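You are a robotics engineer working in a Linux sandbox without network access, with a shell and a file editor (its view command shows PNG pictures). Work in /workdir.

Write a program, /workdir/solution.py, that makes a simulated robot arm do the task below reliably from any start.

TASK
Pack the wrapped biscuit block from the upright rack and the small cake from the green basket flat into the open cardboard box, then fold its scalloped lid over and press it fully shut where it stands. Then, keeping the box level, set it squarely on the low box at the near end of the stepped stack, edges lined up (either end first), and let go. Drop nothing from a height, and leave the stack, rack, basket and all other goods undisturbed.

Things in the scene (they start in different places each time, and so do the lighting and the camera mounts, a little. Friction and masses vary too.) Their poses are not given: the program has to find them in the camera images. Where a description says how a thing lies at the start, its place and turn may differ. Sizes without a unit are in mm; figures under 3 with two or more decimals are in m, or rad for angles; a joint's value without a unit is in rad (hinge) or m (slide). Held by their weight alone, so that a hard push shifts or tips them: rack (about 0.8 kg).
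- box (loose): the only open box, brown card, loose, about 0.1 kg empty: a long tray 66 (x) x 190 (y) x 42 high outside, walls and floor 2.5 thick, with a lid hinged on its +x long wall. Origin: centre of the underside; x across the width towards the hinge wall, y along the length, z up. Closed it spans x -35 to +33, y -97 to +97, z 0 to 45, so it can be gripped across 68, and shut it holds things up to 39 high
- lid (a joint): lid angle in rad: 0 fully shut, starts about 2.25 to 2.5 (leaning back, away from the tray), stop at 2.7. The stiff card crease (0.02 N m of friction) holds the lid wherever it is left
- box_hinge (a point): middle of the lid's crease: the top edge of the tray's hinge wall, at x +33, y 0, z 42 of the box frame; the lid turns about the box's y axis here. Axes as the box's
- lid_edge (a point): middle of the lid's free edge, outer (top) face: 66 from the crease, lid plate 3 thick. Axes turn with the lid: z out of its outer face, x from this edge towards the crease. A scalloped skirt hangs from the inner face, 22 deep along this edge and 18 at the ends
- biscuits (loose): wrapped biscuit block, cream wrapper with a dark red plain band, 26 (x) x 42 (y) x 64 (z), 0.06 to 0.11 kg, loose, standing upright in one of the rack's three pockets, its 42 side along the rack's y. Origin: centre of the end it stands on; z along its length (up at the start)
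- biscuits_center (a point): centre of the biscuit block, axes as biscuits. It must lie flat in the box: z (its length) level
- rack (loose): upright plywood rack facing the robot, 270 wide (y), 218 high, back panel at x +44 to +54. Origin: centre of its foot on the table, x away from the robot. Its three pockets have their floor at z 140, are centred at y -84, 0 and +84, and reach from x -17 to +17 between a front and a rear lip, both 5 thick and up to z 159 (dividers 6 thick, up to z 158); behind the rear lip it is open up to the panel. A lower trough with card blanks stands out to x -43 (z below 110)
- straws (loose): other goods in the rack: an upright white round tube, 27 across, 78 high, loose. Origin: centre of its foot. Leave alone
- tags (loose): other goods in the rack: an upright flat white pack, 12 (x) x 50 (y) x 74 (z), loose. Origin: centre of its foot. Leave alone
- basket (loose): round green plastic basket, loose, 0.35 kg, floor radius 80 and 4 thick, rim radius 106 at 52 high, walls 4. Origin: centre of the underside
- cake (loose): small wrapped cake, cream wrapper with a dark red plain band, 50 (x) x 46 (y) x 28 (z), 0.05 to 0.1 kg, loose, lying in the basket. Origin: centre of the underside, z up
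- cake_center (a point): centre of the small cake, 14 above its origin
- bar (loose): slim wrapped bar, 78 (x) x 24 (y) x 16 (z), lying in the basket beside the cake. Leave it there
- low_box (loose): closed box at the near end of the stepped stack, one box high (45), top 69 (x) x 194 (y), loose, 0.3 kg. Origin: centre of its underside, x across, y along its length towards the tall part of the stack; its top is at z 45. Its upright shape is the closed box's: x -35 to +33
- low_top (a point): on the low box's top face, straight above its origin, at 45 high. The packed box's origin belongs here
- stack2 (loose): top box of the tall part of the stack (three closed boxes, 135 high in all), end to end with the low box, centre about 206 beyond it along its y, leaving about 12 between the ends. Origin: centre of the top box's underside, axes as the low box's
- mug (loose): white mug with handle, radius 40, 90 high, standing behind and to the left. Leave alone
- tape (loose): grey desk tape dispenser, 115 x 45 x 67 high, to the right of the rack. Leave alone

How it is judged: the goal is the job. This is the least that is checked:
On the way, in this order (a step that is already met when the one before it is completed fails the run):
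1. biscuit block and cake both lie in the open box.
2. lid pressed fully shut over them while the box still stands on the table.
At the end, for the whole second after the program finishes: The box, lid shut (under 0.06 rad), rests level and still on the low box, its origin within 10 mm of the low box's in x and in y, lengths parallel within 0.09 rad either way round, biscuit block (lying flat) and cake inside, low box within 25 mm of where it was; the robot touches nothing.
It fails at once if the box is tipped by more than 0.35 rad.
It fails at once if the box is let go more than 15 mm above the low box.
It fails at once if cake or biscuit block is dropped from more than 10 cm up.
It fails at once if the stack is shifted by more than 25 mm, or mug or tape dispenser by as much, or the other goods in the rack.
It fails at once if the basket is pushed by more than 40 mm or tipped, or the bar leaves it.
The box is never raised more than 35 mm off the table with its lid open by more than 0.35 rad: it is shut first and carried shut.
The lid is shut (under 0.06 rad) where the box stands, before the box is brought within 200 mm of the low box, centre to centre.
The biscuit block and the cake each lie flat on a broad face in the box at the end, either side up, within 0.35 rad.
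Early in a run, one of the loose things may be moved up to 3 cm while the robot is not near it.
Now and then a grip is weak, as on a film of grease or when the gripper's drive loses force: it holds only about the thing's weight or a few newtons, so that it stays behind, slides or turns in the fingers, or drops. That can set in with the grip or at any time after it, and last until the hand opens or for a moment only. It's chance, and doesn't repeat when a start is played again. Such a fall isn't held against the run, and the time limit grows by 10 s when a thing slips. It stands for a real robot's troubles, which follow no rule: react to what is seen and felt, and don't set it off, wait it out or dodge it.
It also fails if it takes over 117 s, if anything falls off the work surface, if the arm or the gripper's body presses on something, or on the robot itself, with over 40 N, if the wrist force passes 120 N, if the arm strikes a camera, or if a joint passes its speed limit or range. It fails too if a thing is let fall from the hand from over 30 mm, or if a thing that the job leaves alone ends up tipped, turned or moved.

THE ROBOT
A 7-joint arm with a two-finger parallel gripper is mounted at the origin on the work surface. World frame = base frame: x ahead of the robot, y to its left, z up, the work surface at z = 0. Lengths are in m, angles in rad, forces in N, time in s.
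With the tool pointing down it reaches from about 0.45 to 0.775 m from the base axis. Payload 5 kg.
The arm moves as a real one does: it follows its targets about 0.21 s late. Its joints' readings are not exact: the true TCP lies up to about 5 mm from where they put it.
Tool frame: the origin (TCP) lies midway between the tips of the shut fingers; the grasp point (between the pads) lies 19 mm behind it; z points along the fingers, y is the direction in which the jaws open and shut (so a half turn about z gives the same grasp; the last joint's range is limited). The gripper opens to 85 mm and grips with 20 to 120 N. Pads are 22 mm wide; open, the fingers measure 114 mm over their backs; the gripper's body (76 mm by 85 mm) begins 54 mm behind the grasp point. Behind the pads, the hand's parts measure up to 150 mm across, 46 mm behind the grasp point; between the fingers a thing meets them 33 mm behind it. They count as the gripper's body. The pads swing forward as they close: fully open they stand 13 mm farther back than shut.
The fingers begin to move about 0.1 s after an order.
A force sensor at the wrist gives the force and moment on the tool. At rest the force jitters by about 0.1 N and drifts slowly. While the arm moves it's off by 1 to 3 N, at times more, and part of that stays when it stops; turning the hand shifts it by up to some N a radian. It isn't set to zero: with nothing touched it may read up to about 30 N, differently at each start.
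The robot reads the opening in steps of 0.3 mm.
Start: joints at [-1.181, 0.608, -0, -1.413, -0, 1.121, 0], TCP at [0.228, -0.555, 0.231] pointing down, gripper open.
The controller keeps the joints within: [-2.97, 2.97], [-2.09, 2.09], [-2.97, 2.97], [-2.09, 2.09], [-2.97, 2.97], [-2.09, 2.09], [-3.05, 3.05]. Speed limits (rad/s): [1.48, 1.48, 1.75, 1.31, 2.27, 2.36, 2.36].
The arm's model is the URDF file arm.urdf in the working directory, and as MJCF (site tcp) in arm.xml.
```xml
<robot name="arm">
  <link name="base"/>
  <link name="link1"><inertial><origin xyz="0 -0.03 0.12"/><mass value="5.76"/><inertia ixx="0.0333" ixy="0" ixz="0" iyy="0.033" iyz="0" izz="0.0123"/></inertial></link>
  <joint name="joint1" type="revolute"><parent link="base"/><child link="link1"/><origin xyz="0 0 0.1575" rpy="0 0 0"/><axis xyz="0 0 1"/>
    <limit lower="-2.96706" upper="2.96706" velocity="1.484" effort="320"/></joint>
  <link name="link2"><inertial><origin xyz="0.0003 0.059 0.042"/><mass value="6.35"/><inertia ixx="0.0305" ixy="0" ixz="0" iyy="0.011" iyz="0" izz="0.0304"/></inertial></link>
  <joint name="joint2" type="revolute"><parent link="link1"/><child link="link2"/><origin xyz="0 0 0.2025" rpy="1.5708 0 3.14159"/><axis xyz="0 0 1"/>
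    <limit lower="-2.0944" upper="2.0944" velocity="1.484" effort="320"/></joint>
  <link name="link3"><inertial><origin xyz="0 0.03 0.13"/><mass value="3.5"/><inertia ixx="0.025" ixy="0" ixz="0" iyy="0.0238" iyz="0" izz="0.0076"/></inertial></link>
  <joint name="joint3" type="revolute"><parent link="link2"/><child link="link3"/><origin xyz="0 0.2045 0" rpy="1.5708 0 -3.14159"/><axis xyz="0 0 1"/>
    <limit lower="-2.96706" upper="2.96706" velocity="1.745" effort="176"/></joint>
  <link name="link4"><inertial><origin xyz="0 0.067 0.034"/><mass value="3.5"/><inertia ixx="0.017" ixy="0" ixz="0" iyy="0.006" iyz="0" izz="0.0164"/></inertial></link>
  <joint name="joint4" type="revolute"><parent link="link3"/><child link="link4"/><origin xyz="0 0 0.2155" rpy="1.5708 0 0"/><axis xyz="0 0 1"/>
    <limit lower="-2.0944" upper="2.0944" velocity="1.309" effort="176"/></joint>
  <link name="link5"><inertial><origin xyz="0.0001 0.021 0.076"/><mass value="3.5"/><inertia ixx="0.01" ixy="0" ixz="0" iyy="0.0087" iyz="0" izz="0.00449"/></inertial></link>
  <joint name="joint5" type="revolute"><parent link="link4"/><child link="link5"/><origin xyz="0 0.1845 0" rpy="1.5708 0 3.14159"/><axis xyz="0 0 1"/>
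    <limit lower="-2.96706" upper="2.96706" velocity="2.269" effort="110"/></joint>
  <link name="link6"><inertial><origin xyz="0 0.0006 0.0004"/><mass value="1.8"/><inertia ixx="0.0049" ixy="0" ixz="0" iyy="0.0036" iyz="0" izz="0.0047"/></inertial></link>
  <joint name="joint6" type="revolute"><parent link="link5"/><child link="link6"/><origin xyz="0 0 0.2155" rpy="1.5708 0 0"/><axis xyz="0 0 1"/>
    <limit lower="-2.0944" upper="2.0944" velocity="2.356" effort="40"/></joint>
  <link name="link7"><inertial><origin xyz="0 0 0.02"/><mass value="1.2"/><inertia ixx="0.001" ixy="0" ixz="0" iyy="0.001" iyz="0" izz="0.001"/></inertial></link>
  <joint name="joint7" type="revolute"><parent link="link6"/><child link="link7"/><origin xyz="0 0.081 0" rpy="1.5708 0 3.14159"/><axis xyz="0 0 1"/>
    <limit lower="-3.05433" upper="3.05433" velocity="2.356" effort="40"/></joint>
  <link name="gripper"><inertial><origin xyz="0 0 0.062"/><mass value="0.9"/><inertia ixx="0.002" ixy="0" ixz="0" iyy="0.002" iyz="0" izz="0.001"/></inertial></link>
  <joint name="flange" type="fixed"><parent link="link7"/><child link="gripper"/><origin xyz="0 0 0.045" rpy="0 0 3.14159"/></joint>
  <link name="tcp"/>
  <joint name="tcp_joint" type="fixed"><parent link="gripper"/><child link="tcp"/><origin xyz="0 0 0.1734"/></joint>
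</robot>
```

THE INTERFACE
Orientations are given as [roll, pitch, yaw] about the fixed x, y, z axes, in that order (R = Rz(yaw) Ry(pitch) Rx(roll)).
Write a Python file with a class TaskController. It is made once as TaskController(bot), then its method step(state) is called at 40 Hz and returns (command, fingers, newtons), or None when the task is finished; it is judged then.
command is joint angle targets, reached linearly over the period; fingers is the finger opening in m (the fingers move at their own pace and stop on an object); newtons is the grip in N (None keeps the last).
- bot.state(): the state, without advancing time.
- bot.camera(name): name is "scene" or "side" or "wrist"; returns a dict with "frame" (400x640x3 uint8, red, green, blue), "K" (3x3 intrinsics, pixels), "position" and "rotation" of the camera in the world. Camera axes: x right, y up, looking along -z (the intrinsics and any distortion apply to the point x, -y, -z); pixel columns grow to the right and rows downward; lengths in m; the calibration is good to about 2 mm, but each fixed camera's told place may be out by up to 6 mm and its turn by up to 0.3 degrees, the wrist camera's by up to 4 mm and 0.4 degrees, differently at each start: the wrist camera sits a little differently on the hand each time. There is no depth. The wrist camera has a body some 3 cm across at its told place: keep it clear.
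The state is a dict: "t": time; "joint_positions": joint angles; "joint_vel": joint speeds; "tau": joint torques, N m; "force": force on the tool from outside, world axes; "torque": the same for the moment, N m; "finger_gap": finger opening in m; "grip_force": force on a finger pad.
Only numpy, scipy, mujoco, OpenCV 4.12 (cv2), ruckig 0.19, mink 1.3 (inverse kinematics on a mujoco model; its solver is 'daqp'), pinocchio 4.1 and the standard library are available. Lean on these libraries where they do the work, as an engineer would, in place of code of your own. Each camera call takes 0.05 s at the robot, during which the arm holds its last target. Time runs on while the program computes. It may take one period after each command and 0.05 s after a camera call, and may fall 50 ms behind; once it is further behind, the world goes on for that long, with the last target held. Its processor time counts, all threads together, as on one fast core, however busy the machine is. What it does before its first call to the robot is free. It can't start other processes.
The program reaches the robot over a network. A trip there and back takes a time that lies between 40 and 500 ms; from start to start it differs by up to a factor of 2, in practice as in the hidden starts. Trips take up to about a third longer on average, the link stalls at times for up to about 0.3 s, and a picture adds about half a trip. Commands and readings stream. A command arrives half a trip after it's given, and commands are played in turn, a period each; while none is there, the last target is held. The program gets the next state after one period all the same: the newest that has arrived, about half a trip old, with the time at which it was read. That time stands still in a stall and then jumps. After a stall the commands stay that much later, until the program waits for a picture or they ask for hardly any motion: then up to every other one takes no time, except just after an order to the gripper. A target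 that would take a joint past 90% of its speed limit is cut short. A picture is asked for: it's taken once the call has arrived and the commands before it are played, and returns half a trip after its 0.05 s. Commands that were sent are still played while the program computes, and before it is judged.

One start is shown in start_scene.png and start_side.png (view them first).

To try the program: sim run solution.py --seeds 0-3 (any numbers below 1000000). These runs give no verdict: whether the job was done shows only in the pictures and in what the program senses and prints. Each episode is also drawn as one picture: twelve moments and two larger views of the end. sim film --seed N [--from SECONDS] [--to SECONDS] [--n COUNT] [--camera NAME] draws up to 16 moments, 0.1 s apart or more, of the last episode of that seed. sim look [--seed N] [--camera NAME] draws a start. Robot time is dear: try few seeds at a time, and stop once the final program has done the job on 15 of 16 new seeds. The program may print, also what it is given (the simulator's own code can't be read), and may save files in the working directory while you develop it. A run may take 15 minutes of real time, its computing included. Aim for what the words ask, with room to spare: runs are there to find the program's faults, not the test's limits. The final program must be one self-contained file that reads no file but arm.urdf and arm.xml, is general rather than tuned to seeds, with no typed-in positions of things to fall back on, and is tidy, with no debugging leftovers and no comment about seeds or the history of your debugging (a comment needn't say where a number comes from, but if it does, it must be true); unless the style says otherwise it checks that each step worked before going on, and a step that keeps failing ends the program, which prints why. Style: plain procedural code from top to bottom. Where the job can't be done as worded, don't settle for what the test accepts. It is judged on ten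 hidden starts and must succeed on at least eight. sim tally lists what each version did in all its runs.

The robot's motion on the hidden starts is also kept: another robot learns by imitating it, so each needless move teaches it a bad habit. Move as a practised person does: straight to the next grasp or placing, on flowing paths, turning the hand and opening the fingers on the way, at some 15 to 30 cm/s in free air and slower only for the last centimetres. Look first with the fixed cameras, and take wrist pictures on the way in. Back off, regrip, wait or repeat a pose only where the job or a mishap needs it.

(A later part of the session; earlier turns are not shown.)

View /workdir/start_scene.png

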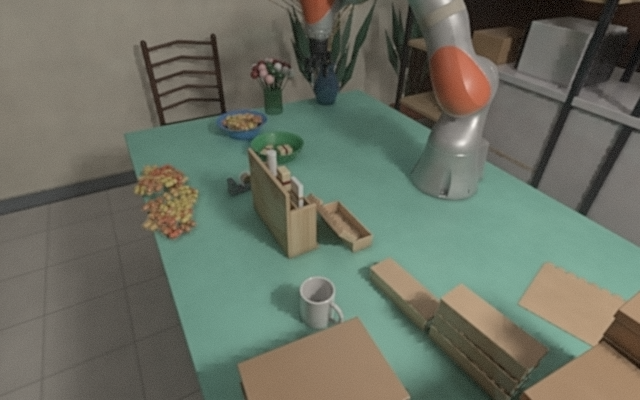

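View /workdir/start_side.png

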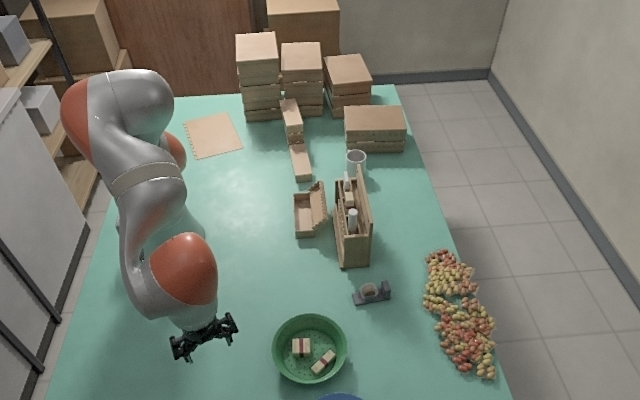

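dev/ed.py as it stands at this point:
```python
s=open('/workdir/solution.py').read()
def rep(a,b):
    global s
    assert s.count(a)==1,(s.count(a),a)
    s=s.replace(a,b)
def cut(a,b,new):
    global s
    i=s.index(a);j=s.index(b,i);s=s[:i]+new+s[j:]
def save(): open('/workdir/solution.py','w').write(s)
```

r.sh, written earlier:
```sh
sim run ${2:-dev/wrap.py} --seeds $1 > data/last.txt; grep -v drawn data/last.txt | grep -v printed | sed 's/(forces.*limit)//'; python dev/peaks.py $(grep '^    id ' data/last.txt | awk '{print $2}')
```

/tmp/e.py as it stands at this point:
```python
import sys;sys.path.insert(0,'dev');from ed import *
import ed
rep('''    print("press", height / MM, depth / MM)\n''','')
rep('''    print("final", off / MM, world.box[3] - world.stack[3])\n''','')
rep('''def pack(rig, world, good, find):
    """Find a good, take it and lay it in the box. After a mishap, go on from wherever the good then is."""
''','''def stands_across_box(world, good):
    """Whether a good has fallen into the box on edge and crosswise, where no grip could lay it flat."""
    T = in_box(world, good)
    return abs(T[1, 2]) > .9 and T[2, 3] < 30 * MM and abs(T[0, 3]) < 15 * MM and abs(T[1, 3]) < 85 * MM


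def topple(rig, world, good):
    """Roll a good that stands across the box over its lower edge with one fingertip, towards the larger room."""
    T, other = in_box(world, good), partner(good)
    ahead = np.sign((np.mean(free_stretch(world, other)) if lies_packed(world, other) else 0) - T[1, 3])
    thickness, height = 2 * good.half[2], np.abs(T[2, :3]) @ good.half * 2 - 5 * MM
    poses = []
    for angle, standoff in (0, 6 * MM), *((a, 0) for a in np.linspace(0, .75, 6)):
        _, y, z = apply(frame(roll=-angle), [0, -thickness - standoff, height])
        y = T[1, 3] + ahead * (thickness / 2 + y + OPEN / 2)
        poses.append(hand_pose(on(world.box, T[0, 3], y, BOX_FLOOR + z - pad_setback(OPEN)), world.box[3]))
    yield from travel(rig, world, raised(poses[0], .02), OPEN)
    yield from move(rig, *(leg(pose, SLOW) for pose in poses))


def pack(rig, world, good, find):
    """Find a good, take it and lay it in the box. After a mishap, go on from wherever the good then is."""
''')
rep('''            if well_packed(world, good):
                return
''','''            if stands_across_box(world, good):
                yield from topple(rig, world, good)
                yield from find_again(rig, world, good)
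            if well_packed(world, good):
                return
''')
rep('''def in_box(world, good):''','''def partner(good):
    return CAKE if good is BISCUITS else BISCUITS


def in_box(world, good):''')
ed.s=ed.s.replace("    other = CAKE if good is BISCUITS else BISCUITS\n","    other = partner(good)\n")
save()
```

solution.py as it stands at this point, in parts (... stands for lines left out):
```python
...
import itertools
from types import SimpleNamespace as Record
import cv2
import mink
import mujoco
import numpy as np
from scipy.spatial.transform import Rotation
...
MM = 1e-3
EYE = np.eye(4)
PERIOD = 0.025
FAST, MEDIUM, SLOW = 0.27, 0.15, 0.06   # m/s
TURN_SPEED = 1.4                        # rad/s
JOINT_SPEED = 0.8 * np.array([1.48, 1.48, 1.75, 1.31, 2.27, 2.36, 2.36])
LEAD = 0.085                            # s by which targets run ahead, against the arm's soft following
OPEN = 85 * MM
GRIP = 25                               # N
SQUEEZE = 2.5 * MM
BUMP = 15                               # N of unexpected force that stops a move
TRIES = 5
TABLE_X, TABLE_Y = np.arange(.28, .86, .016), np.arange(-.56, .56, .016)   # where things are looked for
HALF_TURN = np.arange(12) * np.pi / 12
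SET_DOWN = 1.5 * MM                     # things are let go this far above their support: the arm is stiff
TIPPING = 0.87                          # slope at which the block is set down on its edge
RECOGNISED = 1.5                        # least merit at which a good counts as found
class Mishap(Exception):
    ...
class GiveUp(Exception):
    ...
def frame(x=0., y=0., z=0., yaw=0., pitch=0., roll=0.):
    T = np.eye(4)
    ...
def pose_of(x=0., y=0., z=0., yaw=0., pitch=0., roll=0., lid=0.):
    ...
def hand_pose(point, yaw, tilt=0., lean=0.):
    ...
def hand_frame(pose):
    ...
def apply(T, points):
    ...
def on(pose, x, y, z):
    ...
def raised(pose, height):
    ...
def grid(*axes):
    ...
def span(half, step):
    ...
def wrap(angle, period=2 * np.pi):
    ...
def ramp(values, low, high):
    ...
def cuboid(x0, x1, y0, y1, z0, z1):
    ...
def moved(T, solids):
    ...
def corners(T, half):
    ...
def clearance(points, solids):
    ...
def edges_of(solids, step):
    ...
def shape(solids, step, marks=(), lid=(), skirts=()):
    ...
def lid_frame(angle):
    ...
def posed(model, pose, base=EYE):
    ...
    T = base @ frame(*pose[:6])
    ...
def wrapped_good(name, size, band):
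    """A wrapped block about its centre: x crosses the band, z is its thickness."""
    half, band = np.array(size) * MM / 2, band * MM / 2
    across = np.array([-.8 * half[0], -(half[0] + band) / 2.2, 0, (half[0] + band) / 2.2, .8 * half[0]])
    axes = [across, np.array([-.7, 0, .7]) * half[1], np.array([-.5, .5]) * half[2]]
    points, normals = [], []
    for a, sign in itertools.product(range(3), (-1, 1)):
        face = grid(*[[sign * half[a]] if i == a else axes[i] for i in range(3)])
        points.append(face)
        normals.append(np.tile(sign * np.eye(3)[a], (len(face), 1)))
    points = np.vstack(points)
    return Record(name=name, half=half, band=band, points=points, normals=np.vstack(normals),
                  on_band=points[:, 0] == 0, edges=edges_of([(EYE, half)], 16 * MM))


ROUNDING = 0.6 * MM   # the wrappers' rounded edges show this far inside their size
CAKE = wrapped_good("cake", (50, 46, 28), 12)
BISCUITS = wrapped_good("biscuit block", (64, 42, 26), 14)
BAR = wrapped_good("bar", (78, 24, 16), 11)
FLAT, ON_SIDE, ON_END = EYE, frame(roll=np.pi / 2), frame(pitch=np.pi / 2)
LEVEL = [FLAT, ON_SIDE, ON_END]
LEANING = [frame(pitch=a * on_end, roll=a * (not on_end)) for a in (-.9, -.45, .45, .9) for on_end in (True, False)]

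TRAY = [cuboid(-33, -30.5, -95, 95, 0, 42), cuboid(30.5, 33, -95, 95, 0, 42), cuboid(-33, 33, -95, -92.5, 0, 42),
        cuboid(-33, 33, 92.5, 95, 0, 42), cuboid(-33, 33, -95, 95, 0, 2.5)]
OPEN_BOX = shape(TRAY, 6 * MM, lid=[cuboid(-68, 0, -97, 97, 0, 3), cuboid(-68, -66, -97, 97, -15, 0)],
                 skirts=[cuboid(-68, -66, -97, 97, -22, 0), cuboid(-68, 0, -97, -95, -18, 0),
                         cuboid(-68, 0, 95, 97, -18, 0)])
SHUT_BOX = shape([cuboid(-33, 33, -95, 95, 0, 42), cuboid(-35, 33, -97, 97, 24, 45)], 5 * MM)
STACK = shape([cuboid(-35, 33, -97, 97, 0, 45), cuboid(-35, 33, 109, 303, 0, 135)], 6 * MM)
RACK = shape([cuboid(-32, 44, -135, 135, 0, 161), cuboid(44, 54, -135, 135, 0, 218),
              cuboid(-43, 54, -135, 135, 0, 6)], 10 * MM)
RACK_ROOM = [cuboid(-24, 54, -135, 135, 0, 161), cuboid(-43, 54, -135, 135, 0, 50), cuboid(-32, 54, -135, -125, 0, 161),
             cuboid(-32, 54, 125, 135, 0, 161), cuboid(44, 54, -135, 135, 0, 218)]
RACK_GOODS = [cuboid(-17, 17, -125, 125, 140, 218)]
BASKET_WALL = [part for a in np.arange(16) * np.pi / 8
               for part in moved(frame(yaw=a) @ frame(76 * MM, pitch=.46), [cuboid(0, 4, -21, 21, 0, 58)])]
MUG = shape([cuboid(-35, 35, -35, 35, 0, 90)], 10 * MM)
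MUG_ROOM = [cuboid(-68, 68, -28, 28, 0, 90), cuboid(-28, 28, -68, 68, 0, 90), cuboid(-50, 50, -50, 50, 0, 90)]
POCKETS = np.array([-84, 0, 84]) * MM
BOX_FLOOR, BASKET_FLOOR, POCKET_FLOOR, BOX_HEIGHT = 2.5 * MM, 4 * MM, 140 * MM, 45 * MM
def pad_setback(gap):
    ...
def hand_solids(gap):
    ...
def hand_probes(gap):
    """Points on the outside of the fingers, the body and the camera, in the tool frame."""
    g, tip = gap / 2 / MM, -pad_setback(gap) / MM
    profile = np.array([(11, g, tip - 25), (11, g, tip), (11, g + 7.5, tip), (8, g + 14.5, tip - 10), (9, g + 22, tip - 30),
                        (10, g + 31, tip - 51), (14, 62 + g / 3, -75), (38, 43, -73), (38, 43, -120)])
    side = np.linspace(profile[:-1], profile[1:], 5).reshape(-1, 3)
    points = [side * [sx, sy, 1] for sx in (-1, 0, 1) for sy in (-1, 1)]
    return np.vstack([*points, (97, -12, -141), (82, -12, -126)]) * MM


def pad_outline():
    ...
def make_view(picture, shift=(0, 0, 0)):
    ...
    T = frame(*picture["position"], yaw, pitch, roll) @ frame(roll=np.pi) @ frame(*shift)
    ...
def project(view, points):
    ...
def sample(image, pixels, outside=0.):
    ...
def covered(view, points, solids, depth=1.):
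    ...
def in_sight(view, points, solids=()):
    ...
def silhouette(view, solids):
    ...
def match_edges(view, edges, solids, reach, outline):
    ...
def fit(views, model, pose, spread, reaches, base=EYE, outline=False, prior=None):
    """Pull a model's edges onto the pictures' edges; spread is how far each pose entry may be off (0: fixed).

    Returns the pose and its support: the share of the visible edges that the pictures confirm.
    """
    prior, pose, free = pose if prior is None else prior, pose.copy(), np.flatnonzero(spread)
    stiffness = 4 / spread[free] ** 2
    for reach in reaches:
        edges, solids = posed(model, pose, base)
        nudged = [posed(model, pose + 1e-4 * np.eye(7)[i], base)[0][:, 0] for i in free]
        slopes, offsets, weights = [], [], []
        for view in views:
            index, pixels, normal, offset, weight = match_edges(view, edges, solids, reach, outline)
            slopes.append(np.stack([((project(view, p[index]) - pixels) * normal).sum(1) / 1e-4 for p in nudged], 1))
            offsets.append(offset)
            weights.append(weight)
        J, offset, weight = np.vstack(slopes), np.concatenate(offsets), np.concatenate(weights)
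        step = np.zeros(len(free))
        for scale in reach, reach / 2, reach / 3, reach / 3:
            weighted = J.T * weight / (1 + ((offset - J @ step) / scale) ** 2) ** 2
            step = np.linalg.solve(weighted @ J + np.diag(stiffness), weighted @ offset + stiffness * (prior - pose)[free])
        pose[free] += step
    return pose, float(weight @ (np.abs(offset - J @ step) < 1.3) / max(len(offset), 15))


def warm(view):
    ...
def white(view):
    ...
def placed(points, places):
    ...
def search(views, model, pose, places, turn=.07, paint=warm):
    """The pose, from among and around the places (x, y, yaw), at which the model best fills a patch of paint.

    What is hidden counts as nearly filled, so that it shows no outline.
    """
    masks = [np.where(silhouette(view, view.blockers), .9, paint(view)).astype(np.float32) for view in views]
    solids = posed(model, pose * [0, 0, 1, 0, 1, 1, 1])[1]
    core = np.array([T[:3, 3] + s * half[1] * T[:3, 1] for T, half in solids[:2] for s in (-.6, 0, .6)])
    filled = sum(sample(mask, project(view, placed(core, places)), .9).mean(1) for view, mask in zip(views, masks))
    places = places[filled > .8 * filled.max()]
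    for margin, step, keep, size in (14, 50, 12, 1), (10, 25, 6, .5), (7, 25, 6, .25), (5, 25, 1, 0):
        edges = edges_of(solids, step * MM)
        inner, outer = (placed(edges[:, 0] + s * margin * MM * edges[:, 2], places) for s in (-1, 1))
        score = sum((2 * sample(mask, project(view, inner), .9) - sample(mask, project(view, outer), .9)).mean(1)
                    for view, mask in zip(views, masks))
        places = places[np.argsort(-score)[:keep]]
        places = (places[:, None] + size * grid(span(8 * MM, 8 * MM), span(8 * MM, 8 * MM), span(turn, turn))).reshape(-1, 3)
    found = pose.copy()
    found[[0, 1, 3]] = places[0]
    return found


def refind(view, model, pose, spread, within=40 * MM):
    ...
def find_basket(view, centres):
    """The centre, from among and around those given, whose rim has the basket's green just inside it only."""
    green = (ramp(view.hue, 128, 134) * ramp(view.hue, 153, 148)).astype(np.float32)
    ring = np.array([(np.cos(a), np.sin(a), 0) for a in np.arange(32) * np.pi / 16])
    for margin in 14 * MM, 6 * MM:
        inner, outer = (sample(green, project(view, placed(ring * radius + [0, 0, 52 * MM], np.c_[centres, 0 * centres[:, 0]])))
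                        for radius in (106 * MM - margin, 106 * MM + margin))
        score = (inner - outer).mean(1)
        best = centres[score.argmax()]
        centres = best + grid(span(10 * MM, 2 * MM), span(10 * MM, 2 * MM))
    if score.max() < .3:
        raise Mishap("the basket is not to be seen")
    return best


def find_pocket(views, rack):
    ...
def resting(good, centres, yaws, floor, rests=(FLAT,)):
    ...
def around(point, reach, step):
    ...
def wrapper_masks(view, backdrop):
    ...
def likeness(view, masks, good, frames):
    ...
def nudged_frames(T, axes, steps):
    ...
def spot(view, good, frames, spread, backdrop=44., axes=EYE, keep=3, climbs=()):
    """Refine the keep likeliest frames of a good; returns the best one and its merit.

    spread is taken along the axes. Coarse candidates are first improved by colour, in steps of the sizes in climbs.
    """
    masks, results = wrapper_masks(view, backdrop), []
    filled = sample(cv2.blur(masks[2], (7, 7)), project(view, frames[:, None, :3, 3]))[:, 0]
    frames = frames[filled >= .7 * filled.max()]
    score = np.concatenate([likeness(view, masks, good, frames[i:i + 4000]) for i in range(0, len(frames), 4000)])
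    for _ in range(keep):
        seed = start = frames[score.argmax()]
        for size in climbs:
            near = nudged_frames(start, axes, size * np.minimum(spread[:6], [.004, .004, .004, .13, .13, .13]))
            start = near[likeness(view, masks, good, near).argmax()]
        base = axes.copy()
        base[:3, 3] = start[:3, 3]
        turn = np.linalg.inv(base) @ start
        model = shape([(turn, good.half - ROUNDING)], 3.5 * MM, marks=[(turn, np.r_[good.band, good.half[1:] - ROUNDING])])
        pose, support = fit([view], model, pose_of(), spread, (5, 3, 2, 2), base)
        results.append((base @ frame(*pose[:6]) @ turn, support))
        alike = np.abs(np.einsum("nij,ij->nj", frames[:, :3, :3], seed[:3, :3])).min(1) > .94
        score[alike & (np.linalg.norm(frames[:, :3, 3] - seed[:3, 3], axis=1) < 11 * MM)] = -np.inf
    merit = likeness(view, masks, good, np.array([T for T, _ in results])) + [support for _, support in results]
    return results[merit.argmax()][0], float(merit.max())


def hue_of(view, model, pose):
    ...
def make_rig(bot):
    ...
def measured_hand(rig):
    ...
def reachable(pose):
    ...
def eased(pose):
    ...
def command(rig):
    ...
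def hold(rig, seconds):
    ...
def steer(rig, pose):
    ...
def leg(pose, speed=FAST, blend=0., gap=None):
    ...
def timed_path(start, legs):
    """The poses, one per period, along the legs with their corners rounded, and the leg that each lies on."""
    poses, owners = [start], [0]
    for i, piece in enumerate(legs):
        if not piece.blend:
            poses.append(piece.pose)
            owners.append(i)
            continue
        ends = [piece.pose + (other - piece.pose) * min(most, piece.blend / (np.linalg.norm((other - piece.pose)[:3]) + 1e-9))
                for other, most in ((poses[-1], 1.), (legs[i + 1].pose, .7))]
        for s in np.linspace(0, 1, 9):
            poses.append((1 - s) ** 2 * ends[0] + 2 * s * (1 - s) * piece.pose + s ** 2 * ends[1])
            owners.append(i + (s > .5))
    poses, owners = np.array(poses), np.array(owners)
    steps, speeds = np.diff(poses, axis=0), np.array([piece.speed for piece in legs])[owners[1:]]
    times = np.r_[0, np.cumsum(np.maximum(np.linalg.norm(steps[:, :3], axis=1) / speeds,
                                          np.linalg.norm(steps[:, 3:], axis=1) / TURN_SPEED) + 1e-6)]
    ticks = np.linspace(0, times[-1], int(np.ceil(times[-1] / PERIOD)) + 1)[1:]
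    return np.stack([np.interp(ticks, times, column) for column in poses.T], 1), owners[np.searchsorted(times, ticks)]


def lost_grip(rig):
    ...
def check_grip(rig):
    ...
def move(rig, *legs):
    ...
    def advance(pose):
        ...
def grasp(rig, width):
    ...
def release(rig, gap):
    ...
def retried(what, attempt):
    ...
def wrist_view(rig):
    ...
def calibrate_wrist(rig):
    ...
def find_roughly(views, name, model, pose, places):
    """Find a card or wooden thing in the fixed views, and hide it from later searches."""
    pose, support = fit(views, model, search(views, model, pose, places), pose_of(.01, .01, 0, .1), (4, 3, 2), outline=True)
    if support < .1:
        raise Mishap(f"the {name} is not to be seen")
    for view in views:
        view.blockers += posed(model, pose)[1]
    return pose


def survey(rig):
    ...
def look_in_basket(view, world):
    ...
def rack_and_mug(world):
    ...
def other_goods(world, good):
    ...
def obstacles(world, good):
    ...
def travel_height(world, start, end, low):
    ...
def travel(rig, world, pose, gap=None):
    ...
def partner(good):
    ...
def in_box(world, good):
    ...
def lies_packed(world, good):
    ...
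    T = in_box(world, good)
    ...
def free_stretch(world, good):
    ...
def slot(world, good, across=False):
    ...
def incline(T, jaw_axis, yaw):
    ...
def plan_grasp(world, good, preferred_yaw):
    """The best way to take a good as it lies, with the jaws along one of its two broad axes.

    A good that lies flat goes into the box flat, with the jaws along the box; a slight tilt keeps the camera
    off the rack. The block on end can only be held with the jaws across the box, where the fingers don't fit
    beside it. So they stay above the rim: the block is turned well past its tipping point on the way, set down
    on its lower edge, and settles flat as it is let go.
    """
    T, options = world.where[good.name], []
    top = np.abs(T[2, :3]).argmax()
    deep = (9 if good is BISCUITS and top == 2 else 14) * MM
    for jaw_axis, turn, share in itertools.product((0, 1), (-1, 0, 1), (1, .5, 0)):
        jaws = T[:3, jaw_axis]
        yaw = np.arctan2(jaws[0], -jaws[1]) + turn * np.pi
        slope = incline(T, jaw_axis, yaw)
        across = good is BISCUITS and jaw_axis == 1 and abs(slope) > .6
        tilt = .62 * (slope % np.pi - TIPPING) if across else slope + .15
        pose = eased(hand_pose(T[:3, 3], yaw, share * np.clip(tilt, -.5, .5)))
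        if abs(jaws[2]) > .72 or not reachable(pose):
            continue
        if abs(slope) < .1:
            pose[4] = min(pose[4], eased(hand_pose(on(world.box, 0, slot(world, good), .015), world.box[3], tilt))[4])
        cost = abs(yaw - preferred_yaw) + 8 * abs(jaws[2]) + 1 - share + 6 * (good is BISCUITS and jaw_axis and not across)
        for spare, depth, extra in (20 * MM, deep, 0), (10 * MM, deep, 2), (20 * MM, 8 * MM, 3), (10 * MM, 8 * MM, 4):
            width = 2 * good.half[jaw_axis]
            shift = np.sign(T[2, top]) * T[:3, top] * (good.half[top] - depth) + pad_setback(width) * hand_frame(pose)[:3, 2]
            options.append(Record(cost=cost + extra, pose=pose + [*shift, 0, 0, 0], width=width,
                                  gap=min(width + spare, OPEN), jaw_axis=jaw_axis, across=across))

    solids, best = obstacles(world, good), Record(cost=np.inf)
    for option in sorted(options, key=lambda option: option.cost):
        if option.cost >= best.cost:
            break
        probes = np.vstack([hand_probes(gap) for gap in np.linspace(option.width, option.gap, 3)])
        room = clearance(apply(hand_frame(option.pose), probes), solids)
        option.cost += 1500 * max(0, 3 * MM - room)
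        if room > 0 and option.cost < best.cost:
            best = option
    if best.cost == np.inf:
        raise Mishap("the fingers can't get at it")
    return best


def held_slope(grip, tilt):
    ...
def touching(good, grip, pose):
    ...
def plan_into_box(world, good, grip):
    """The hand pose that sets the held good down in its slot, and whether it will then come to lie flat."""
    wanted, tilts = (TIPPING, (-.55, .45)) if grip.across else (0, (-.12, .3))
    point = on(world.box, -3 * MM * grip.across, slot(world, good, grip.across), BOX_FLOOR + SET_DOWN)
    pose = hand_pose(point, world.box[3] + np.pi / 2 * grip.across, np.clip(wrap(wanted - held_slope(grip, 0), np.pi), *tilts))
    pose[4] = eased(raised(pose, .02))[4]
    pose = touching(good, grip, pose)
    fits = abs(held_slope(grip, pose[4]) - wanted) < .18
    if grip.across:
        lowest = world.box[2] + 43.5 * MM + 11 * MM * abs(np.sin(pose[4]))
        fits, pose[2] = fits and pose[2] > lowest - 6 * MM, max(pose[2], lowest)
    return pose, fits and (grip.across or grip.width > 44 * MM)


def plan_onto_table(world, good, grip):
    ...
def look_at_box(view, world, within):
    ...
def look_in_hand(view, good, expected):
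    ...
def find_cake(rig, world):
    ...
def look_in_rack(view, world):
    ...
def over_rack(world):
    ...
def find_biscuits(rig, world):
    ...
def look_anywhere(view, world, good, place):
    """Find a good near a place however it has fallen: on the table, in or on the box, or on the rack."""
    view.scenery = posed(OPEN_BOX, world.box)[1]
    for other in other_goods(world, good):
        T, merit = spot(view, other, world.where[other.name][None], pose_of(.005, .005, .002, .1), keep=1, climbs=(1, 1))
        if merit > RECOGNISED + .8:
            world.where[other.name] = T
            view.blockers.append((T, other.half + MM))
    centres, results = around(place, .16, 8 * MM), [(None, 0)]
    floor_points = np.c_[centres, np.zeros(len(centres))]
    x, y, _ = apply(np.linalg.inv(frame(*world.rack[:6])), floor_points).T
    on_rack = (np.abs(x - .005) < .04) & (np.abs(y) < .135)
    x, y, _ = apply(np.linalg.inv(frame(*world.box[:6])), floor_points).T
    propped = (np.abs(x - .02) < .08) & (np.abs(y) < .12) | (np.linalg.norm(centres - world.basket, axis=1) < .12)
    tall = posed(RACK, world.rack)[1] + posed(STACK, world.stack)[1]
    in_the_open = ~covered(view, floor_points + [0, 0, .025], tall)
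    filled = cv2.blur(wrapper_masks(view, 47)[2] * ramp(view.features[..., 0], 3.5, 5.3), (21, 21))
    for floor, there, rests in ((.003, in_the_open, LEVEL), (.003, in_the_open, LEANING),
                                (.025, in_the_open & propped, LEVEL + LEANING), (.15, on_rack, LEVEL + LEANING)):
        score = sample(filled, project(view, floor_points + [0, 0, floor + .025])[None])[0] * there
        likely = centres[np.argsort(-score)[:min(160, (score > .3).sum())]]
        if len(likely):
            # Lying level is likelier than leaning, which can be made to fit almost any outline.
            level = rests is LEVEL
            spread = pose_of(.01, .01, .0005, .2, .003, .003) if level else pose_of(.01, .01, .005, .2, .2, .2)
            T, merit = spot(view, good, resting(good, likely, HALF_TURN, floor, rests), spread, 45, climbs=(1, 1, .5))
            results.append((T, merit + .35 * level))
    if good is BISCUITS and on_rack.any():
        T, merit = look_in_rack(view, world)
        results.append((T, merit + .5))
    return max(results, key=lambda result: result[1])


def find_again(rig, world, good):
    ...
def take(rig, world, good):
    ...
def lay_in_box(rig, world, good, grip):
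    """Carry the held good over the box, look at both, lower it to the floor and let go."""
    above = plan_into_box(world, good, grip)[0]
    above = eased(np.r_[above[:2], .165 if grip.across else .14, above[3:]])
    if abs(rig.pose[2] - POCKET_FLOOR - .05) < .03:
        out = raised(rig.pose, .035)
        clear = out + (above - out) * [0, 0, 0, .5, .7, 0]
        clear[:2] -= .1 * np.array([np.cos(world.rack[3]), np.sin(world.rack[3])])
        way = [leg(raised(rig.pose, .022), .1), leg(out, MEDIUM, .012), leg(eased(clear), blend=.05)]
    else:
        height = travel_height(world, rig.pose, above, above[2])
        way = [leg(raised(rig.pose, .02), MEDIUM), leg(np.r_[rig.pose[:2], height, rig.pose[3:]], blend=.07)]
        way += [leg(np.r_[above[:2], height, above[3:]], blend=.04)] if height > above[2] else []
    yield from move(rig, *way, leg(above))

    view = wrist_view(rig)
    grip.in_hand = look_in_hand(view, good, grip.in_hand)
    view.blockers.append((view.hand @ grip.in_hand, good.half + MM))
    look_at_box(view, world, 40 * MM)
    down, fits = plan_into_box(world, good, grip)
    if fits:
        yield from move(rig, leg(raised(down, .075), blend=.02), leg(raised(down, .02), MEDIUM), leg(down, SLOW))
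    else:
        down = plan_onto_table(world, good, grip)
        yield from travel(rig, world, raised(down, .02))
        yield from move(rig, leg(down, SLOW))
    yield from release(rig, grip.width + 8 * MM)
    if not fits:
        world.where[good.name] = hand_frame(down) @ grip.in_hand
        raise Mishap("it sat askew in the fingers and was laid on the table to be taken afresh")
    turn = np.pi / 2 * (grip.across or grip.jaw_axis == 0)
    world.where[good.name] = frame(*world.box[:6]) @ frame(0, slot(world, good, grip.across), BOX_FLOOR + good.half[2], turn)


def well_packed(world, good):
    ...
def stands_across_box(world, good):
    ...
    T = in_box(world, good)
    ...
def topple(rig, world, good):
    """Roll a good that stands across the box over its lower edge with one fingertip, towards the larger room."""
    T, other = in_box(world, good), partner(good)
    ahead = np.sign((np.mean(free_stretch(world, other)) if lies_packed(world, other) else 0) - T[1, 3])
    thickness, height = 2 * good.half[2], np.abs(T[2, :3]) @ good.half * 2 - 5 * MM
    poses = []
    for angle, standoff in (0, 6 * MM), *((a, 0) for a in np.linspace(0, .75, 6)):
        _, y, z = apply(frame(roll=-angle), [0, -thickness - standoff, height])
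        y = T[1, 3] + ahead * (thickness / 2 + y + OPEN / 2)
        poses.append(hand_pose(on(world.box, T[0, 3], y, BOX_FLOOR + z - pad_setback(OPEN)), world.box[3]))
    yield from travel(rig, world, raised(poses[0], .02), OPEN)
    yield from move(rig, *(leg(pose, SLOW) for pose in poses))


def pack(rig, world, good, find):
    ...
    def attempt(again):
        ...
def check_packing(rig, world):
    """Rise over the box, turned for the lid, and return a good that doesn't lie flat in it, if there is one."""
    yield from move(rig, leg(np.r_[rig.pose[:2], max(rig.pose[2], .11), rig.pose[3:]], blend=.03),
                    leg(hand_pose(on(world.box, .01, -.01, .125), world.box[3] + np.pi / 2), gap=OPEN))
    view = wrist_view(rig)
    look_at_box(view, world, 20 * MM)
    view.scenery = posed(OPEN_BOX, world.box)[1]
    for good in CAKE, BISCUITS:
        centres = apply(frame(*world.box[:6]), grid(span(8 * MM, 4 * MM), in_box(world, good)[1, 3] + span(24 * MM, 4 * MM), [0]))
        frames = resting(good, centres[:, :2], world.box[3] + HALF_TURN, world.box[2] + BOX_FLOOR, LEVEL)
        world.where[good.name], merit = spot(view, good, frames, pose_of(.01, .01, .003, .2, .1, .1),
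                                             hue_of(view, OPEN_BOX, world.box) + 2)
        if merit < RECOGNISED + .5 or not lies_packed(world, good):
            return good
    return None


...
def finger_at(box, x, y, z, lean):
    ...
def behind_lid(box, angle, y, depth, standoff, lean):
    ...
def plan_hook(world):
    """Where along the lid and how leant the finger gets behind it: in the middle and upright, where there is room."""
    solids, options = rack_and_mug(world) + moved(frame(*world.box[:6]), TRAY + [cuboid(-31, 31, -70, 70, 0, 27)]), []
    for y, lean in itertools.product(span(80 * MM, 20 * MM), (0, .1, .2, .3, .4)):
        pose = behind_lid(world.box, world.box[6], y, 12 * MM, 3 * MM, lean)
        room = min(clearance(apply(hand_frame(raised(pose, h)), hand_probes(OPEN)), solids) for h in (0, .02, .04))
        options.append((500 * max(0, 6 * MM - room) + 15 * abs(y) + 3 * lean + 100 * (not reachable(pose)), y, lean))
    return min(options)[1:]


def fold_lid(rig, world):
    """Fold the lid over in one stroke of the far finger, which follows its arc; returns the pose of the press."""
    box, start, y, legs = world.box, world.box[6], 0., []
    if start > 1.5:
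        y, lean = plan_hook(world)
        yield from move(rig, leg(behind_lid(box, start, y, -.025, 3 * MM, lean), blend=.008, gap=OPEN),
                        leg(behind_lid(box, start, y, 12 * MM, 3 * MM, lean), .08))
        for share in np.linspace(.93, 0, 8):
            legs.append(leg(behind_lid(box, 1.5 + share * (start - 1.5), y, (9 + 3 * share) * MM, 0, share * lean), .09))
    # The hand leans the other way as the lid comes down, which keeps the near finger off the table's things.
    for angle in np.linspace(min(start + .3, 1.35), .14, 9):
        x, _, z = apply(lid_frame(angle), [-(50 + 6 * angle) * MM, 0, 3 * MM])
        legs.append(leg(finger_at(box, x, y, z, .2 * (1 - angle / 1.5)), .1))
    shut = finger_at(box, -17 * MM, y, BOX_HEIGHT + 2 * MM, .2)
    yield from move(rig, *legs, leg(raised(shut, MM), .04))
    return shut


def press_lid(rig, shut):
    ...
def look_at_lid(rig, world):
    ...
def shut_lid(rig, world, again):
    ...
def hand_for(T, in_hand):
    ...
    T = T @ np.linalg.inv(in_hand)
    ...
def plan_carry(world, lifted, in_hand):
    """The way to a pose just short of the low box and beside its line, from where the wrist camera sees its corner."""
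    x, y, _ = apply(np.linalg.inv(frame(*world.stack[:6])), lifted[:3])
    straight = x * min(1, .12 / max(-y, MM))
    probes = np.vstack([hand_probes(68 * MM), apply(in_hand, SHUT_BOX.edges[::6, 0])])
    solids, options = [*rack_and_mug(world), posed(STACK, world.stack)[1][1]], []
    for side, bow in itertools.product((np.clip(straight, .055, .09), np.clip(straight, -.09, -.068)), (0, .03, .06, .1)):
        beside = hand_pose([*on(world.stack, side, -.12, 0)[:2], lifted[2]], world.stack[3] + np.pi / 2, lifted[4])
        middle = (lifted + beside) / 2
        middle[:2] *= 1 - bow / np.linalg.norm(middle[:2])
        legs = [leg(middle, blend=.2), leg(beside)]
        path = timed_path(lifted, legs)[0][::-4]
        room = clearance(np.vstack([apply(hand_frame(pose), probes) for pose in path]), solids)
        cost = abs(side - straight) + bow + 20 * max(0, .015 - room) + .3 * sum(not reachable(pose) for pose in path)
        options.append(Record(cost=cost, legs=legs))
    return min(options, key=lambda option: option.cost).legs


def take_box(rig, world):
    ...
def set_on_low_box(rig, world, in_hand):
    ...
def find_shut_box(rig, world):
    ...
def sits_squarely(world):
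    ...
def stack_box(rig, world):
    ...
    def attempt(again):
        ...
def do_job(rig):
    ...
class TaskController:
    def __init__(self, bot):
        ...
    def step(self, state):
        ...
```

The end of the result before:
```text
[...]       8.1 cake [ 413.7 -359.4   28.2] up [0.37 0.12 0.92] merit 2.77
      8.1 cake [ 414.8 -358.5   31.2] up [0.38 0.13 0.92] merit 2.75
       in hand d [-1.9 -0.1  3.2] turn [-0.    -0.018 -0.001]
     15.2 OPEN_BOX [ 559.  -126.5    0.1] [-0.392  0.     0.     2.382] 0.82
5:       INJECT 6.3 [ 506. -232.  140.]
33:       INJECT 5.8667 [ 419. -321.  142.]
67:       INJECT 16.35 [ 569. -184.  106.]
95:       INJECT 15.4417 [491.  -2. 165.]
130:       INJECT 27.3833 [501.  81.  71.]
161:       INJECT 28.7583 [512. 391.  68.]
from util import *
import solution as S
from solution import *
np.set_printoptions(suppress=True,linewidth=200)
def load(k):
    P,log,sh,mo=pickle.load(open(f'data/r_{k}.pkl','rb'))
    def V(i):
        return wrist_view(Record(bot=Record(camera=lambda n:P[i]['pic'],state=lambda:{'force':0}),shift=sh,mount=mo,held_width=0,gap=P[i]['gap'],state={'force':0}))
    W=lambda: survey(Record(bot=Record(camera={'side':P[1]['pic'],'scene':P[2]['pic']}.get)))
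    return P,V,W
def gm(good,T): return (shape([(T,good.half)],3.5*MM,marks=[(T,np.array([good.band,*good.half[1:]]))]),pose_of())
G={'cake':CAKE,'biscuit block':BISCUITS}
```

```bash
cd /workdir; cat > /tmp/e.py <<'EOF'
import sys;sys.path.insert(0,'dev');from ed import *
rep("ahead = np.sign((np.mean(free_stretch(world, other)) if lies_packed(world, other) else 0) - T[1, 3])",
    "ahead = np.copysign(1, (np.mean(free_stretch(world, other)) if lies_packed(world, other) else 0) - T[1, 3])")
save()
EOF
python /tmp/e.py; python - <<'EOF'
import pickle,numpy as np
P,log,*_=pickle.load(open('data/r_1a63.pkl','rb'))
g=[l[1][1] if l[1] else None for l in log]
prev=None
for i,x in enumerate(g):
    if x!=prev: print(i,round(log[i][0]['t'],2),x)
    prev=x
EOF
```

```text
0 0.0 0.085
60 2.87 0.066
110 4.58 0.0
132 5.12 0.042908
179 6.3 0.04940800000000001
187 6.49 0.042908
218 7.28 0.085
291 11.41 None
```

```bash
cd /workdir; echo '{"1a63":[[1,1.2,0.2]]}' > dev/inject.json; bash dev/r.sh 0; echo {} > dev/inject.json; grep drawn data/last.txt
```

```text
seed 0: ran (47.4 s, 2.08 s of it while the program computed)
  peaks : {'wrist_N': 17.61, 'joint_speed': 0.62}
      3.1 cake [ 495.6 -423.2   18. ] up [0. 0. 1.] merit 2.87
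       INJECT 6.05 [ 506. -232.  140.]
    While packing the cake: it slipped from the fingers.
      8.1 OPEN_BOX [ 516.1 -139.1    0.5] [-0.125  0.     0.     2.458] 0.97
      8.1 cake [ 512.3 -151.8   26.7] up [-0.01  1.   -0.01] merit 2.13
      8.1 cake [ 508.4 -148.2   28.5] up [-0.17 -0.96  0.23] merit 2.71
      8.1 cake [ 512.3 -151.9   44.5] up [-0.19  0.97 -0.14] merit 2.63
     12.0 OPEN_BOX [ 515.9 -139.1    0.4] [-0.125  0.     0.     2.454] 0.97
     12.0 cake [ 511.8 -151.3   24.8] up [-0.01  1.    0.01] merit 2.61
     12.0 cake [ 504.5 -153.8   19. ] up [ 0.27 -0.95  0.17] merit 2.53
     12.0 cake [ 507.2 -152.9   37.5] up [-0.33  0.94  0.03] merit 2.79
    While packing the cake: the fingers can't get at it.
     13.0 OPEN_BOX [ 515.8 -139.1    0.4] [-0.125  0.     0.     2.456] 0.98
     13.0 cake [ 511.7 -151.2   24.8] up [-0.01  1.   -0.  ] merit 2.61
     13.0 cake [ 506.1 -143.2   28.6] up [-0.21 -0.03  0.98] merit 2.13
     13.0 cake [ 510.7 -151.7   40.1] up [-0.21  0.98 -0.02] merit 2.85
     16.7 OPEN_BOX [ 515.8 -139.     0.3] [-0.125  0.     0.     2.458] 0.98
     16.7 cake [ 510.2 -125.9   18.2] up [-0.01  0.01  1.  ] merit 1.75
     16.7 cake [ 512.9 -129.2   26. ] up [-0.01  0.76  0.65] merit 2.16
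     16.7 cake [ 511.9 -120.5   45.5] up [0.3  0.95 0.1 ] merit 2.33
    While packing the cake: the fingers stopped at 24 mm, not at 50.
     22.6 OPEN_BOX [ 524.3 -142.1    0.2] [-0.182  0.     0.     2.459] 0.68
     22.6 cake [ 534.1 -113.3   15.8] up [-0.   -0.01  1.  ] merit 2.92
     22.6 cake [ 533.  -110.9   15.7] up [ 0.11 -0.19  0.98] merit 2.88
     22.6 cake [ 532.8 -117.6   35.9] up [ 0.04  0.99 -0.12] merit 2.59
     22.6 cake [657.5 -85.2 163.4] up [-0.61  0.13  0.78] merit 1.72
     25.8 RACK [682.3  10.9   0.2] [0.145 0.    0.    0.   ] 0.82
     25.8 biscuit block [694.2 -71.9 172.2] up [-1.  0.  0.] merit 2.26
       in hand d [0. 0. 0.] turn [0. 0. 0.]
     30.0 OPEN_BOX [ 523.6 -143.8    1. ] [-0.185  0.     0.     2.469] 0.76
     33.1 OPEN_BOX [ 523.7 -144.1    1.1] [-0.184  0.     0.     2.474] 0.77
     33.1 cake [ 532.6 -114.9   18.1] up [-0.04 -0.08  1.  ] merit 2.85
     33.1 biscuit block [ 513.4 -172.7   17. ] up [-0.  0.  1.] merit 2.63
       hook [0. 0.] room 33 mug [0.72  0.234]
     38.7 SHUT_BOX [ 523.  -144.5    1.7] [-0.183  0.     0.     0.   ] 1.00
     42.5 SHUT_BOX [ 0.1 -0.3 -1. ] [-0.001  0.     0.001  0.   ] 0.69
     42.5 STACK [469.4 228.2   0. ] [0.227 0.    0.    0.   ] 0.88
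     46.0 SHUT_BOX [469.2 228.8  46.4] [0.227 0.    0.    0.   ] 0.89
    The packed box stands on the low box.
    id 1a63
1 run
1a63
   20.57 [-7.4  4.4 18.2] [ 514.3 -123.    51.6] gap 16 N 30
   31.75 [-1.9  3.2  9.7] [ 512.3 -187.8   50.1] gap 41 N 33
   38.0 [-1.5  0.3 10.1] [ 463.6 -133.    43.1] gap 85 N 5
   40.33 [-3.   0.3  9.6] [ 522.  -144.4    3.6] gap 68 N 31
   4.8 [-3.8  2.6  7.5] [ 495.9 -423.3   15.7] gap 45 N 24
seed 0 drawn, picture: /workdir/pics/film_42_0.png
```

```bash
cd /workdir; python - <<'EOF'
import pickle
P,log,*_=pickle.load(open('data/r_1a63.pkl','rb'))
for i,p in enumerate(P): print(i,p['name'],round(p['t'],1))
EOF
python dev/show.py 1a63 4 6 7 8; cat dev/show.py
```

View /workdir/pics/z.png

```text
0 wrist 0.0
1 side 0.0
2 scene 0.0
3 wrist 2.7
4 wrist 7.7
5 wrist 11.6
6 wrist 12.6
7 wrist 16.3
8 wrist 22.2
9 wrist 25.2
10 wrist 29.4
11 wrist 32.6
12 wrist 38.4
13 wrist 42.1
14 wrist 45.6
from util import *
P=pickle.load(open(f'data/r_{sys.argv[1]}.pkl','rb'))[0];ims=[]
sel=[int(a) for a in sys.argv[2:]] or range(3,len(P))
for i in sel:
    p=P[i];im=np.ascontiguousarray(p['pic']['frame'][...,::-1])
    for f in p['fits']:
        for u in f: cv2.circle(im,tuple((u*16).round().astype(int).tolist()),10,(255,0,0),-1,cv2.LINE_AA,4)
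    cv2.putText(im,f"{i} t={p['t']:.1f}",(5,20),0,.6,(0,0,255),2);ims.append(im)
tile(ims,3)
```

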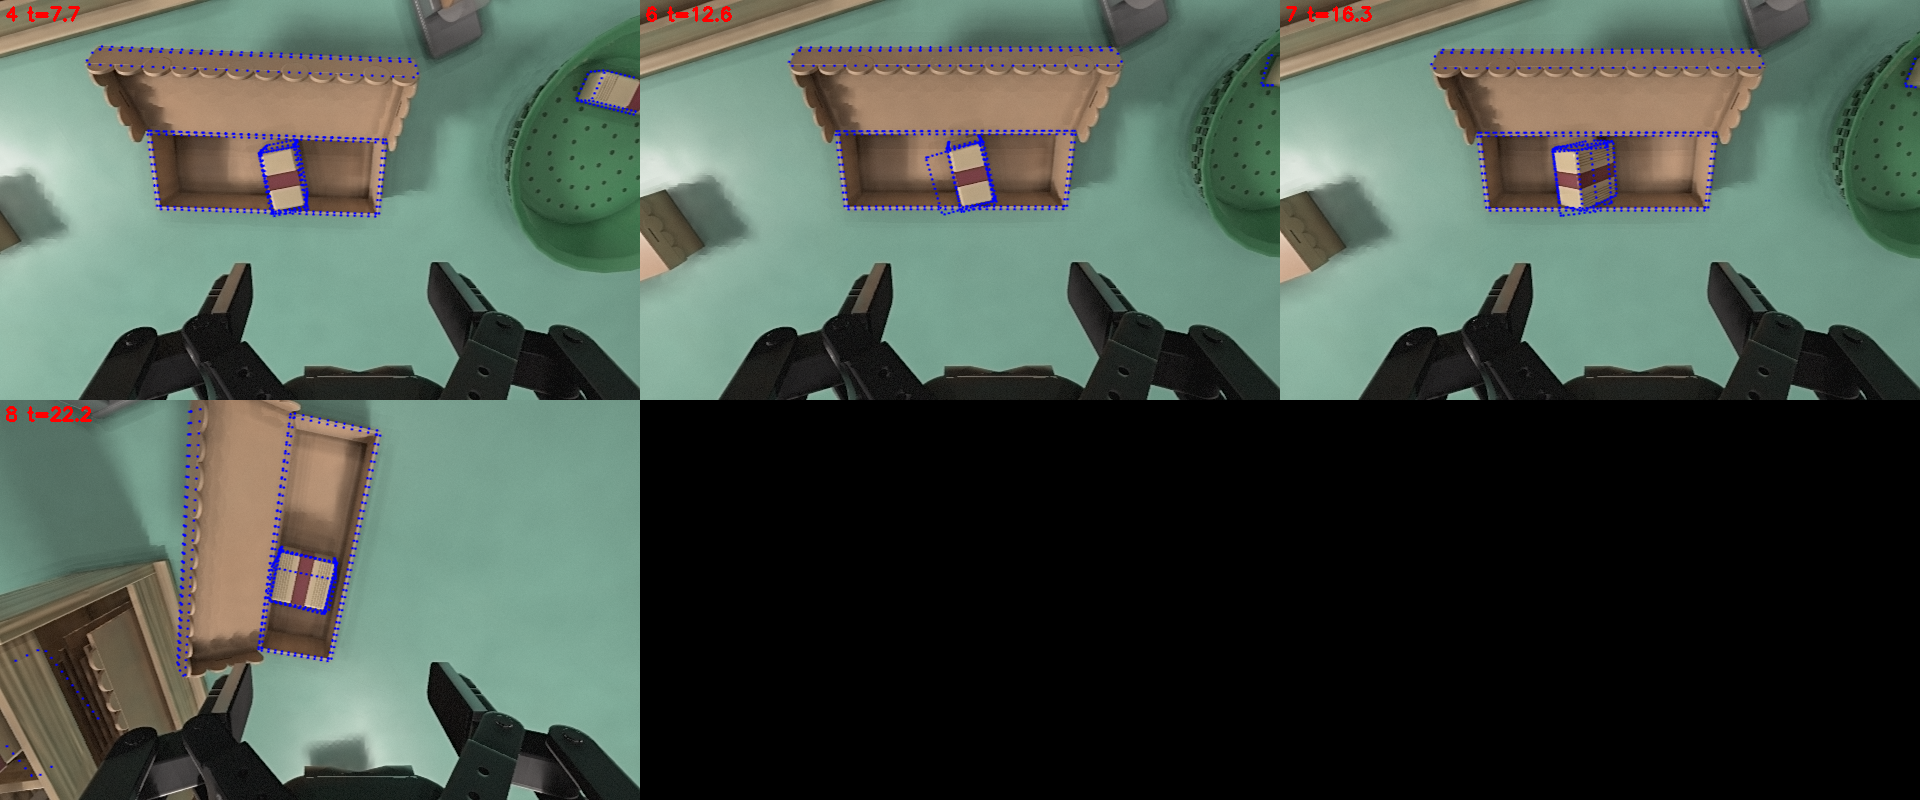

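```bash
cd /workdir; cat > /tmp/e.py <<'EOF'
import sys;sys.path.insert(0,'dev');from ed import *
rep("thickness, height = 2 * good.half[2], np.abs(T[2, :3]) @ good.half * 2 - 5 * MM",
    "thickness, height = 2 * good.half[2], 2 * good.half[np.abs(T[2, :3]).argmax()] - 6 * MM")
rep("np.linspace(0, .75, 6))","np.linspace(0, 1.2, 7))")
rep("for angle, standoff in (0, 6 * MM),","for angle, standoff in (0, 10 * MM),")
# long lines
rep('''RACK_ROOM = [cuboid(-24, 54, -135, 135, 0, 161), cuboid(-43, 54, -135, 135, 0, 50), cuboid(-32, 54, -135, -125, 0, 161),
             cuboid(-32, 54, 125, 135, 0, 161), cuboid(44, 54, -135, 135, 0, 218)]''',
'''RACK_ROOM = [cuboid(-24, 54, -135, 135, 0, 161), cuboid(-43, 54, -135, 135, 0, 50), cuboid(44, 54, -135, 135, 0, 218),
             cuboid(-32, 54, -135, -125, 0, 161), cuboid(-32, 54, 125, 135, 0, 161)]''')
rep('''    profile = np.array([(11, g, tip - 25), (11, g, tip), (11, g + 7.5, tip), (8, g + 14.5, tip - 10), (9, g + 22, tip - 30),
                        (10, g + 31, tip - 51), (14, 62 + g / 3, -75), (38, 43, -73), (38, 43, -120)])''',
'''    profile = np.array([(11, g, tip - 25), (11, g, tip), (11, g + 7.5, tip), (8, g + 14.5, tip - 10),
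                        (9, g + 22, tip - 30), (10, g + 31, tip - 51), (14, 62 + g / 3, -75),
                        (38, 43, -73), (38, 43, -120)])''')
rep('''            step = np.linalg.solve(weighted @ J + np.diag(stiffness), weighted @ offset + stiffness * (prior - pose)[free])''',
'''            step = np.linalg.solve(weighted @ J + np.diag(stiffness),
                                   weighted @ offset + stiffness * (prior - pose)[free])''')
rep('''        places = (places[:, None] + size * grid(span(8 * MM, 8 * MM), span(8 * MM, 8 * MM), span(turn, turn))).reshape(-1, 3)''',
'''        places = (places[:, None] + size * neighbours).reshape(-1, 3)''')
rep('''    places = places[filled > .8 * filled.max()]
''','''    places = places[filled > .8 * filled.max()]
    neighbours = grid((-1, 0, 1), (-1, 0, 1), (-1, 0, 1)) * [8 * MM, 8 * MM, turn]
''')
rep('''        inner, outer = (sample(green, project(view, placed(ring * radius + [0, 0, 52 * MM], np.c_[centres, 0 * centres[:, 0]])))
''','''        places = np.c_[centres, np.zeros(len(centres))]
        inner, outer = (sample(green, project(view, placed(ring * radius + [0, 0, 52 * MM], places)))
''')
rep('''        model = shape([(turn, good.half - ROUNDING)], 3.5 * MM, marks=[(turn, np.r_[good.band, good.half[1:] - ROUNDING])])''',
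'''        half = good.half - ROUNDING
        model = shape([(turn, half)], 3.5 * MM, marks=[(turn, np.r_[good.band, half[1:]])])''')
rep('''        ends = [piece.pose + (other - piece.pose) * min(most, piece.blend / (np.linalg.norm((other - piece.pose)[:3]) + 1e-9))
                for other, most in ((poses[-1], 1.), (legs[i + 1].pose, .7))]''',
'''        ends = [piece.pose + way * min(most, piece.blend / (np.linalg.norm(way[:3]) + 1e-9))
                for way, most in ((poses[-1] - piece.pose, 1.), (legs[i + 1].pose - piece.pose, .7))]''')
rep('''    pose, support = fit(views, model, search(views, model, pose, places), pose_of(.01, .01, 0, .1), (4, 3, 2), outline=True)''',
'''    pose = search(views, model, pose, places)
    pose, support = fit(views, model, pose, pose_of(.01, .01, 0, .1), (4, 3, 2), outline=True)''')
rep('''        cost = abs(yaw - preferred_yaw) + 8 * abs(jaws[2]) + 1 - share + 6 * (good is BISCUITS and jaw_axis and not across)
''','''        needs_regrip = good is BISCUITS and jaw_axis == 1 and not across
        cost = abs(yaw - preferred_yaw) + 8 * abs(jaws[2]) + 1 - share + 6 * needs_regrip
''')
rep('''            shift = np.sign(T[2, top]) * T[:3, top] * (good.half[top] - depth) + pad_setback(width) * hand_frame(pose)[:3, 2]
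''','''            shift = upward * (good.half[top] - depth) + pad_setback(width) * hand_frame(pose)[:3, 2]
''')
rep('''    top = np.abs(T[2, :3]).argmax()
''','''    top = np.abs(T[2, :3]).argmax()
    upward = np.sign(T[2, top]) * T[:3, top]
''')
rep('''    pose = hand_pose(point, world.box[3] + np.pi / 2 * grip.across, np.clip(wrap(wanted - held_slope(grip, 0), np.pi), *tilts))
''','''    tilt = np.clip(wrap(wanted - held_slope(grip, 0), np.pi), *tilts)
    pose = hand_pose(point, world.box[3] + np.pi / 2 * grip.across, tilt)
''')
rep('''    world.where[good.name] = frame(*world.box[:6]) @ frame(0, slot(world, good, grip.across), BOX_FLOOR + good.half[2], turn)''',
'''    lying = frame(0, slot(world, good, grip.across), BOX_FLOOR + good.half[2], turn)
    world.where[good.name] = frame(*world.box[:6]) @ lying''')
rep('''        centres = apply(frame(*world.box[:6]), grid(span(8 * MM, 4 * MM), in_box(world, good)[1, 3] + span(24 * MM, 4 * MM), [0]))
''','''        ys = in_box(world, good)[1, 3] + span(24 * MM, 4 * MM)
        centres = apply(frame(*world.box[:6]), grid(span(8 * MM, 4 * MM), ys, [0]))
''')
rep('''        T, merit = spot(view, other, world.where[other.name][None], pose_of(.005, .005, .002, .1), keep=1, climbs=(1, 1))
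''','''        last_seen = world.where[other.name][None]
        T, merit = spot(view, other, last_seen, pose_of(.005, .005, .002, .1), keep=1, climbs=(1, 1))
''')
rep('''    """Fold the lid over in one stroke''','''    """Fold the lid over in one stroke''')
rep('''    for side, bow in itertools.product((np.clip(straight, .055, .09), np.clip(straight, -.09, -.068)), (0, .03, .06, .1)):
''','''    sides = np.clip(straight, .055, .09), np.clip(straight, -.09, -.068)
    for side, bow in itertools.product(sides, (0, .03, .06, .1)):
''')
rep('''    solids, options = rack_and_mug(world) + moved(frame(*world.box[:6]), TRAY + [cuboid(-31, 31, -70, 70, 0, 27)]), []
''','''    packed_tray = moved(frame(*world.box[:6]), TRAY + [cuboid(-31, 31, -70, 70, 0, 27)])
    solids, options = rack_and_mug(world) + packed_tray, []
''')
save()
EOF
python /tmp/e.py; awk 'length>120{print NR": "length": "$0}' solution.py; grep -n "RACK_ROOM\[" solution.py
echo '{"1a63":[[1,1.2,0.2]]}' > dev/inject.json; bash dev/r.sh 0; echo {} > dev/inject.json
```

```text
1145: 121:             legs.append(leg(behind_lid(box, 1.5 + share * (start - 1.5), y, (9 + 3 * share) * MM, 0, share * lean), .09))
916:    view.scenery = moved(frame(*world.rack[:6]), RACK_ROOM[:1])
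seed 0: ran (32.41 s, 1.22 s of it while the program computed)
  peaks : {'wrist_N': 9.95, 'joint_speed': 0.55}
      3.1 cake [ 495.6 -423.2   18. ] up [0. 0. 1.] merit 2.86
       INJECT 6.15 [ 506. -232.  140.]
    While packing the cake: it slipped from the fingers.
      8.2 OPEN_BOX [ 516.1 -139.2    0.5] [-0.126  0.     0.     2.459] 0.97
      8.2 cake [ 512.1 -187.2   15.7] up [-0.01 -0.01  1.  ] merit 2.69
      8.2 cake [ 509.5 -187.3   20.6] up [-0.26 -0.    0.97] merit 2.83
      8.2 cake [ 514.8 -187.1   25.9] up [0.02 0.05 1.  ] merit 2.48
     10.3 RACK [682.3  11.1   0.3] [0.145 0.    0.    0.   ] 0.82
     10.3 biscuit block [695.6 -72.5 172.3] up [-1.  0.  0.] merit 2.08
       in hand d [0. 0. 0.] turn [0. 0. 0.]
     14.3 OPEN_BOX [ 514.9 -140.8    1.1] [-0.129  0.     0.     2.466] 0.92
     17.3 OPEN_BOX [ 516.  -140.7    1.2] [-0.125  0.     0.     2.472] 0.85
     17.3 cake [ 512.  -188.2   17.2] up [ 0.01 -0.02  1.  ] merit 2.97
     17.3 biscuit block [514.4 -97.2  15.3] up [-0.01  0.    1.  ] merit 2.97
       hook [0. 0.] room 32 mug [0.72  0.234]
     23.2 SHUT_BOX [ 515.2 -141.3    1.7] [-0.125  0.     0.     0.   ] 1.00
     27.2 SHUT_BOX [ 0.1 -0.3 -0.8] [-0.001  0.    -0.001  0.   ] 0.69
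     27.2 STACK [469.4 228.2   0. ] [0.227 0.    0.    0.   ] 0.88
     31.0 SHUT_BOX [469.1 229.3  46.5] [0.227 0.    0.    0.   ] 0.88
    The packed box stands on the low box.
    id 1a63
1 run
1a63
   22.46 [-1.5  0.7  9.9] [ 455.4 -133.1   43.1] gap 85 N 5
   4.88 [-3.7  2.5  7.9] [ 495.9 -423.3   15.7] gap 45 N 24
   24.92 [-1.8  0.2  6.2] [ 514.2 -141.1    3.6] gap 68 N 26
```

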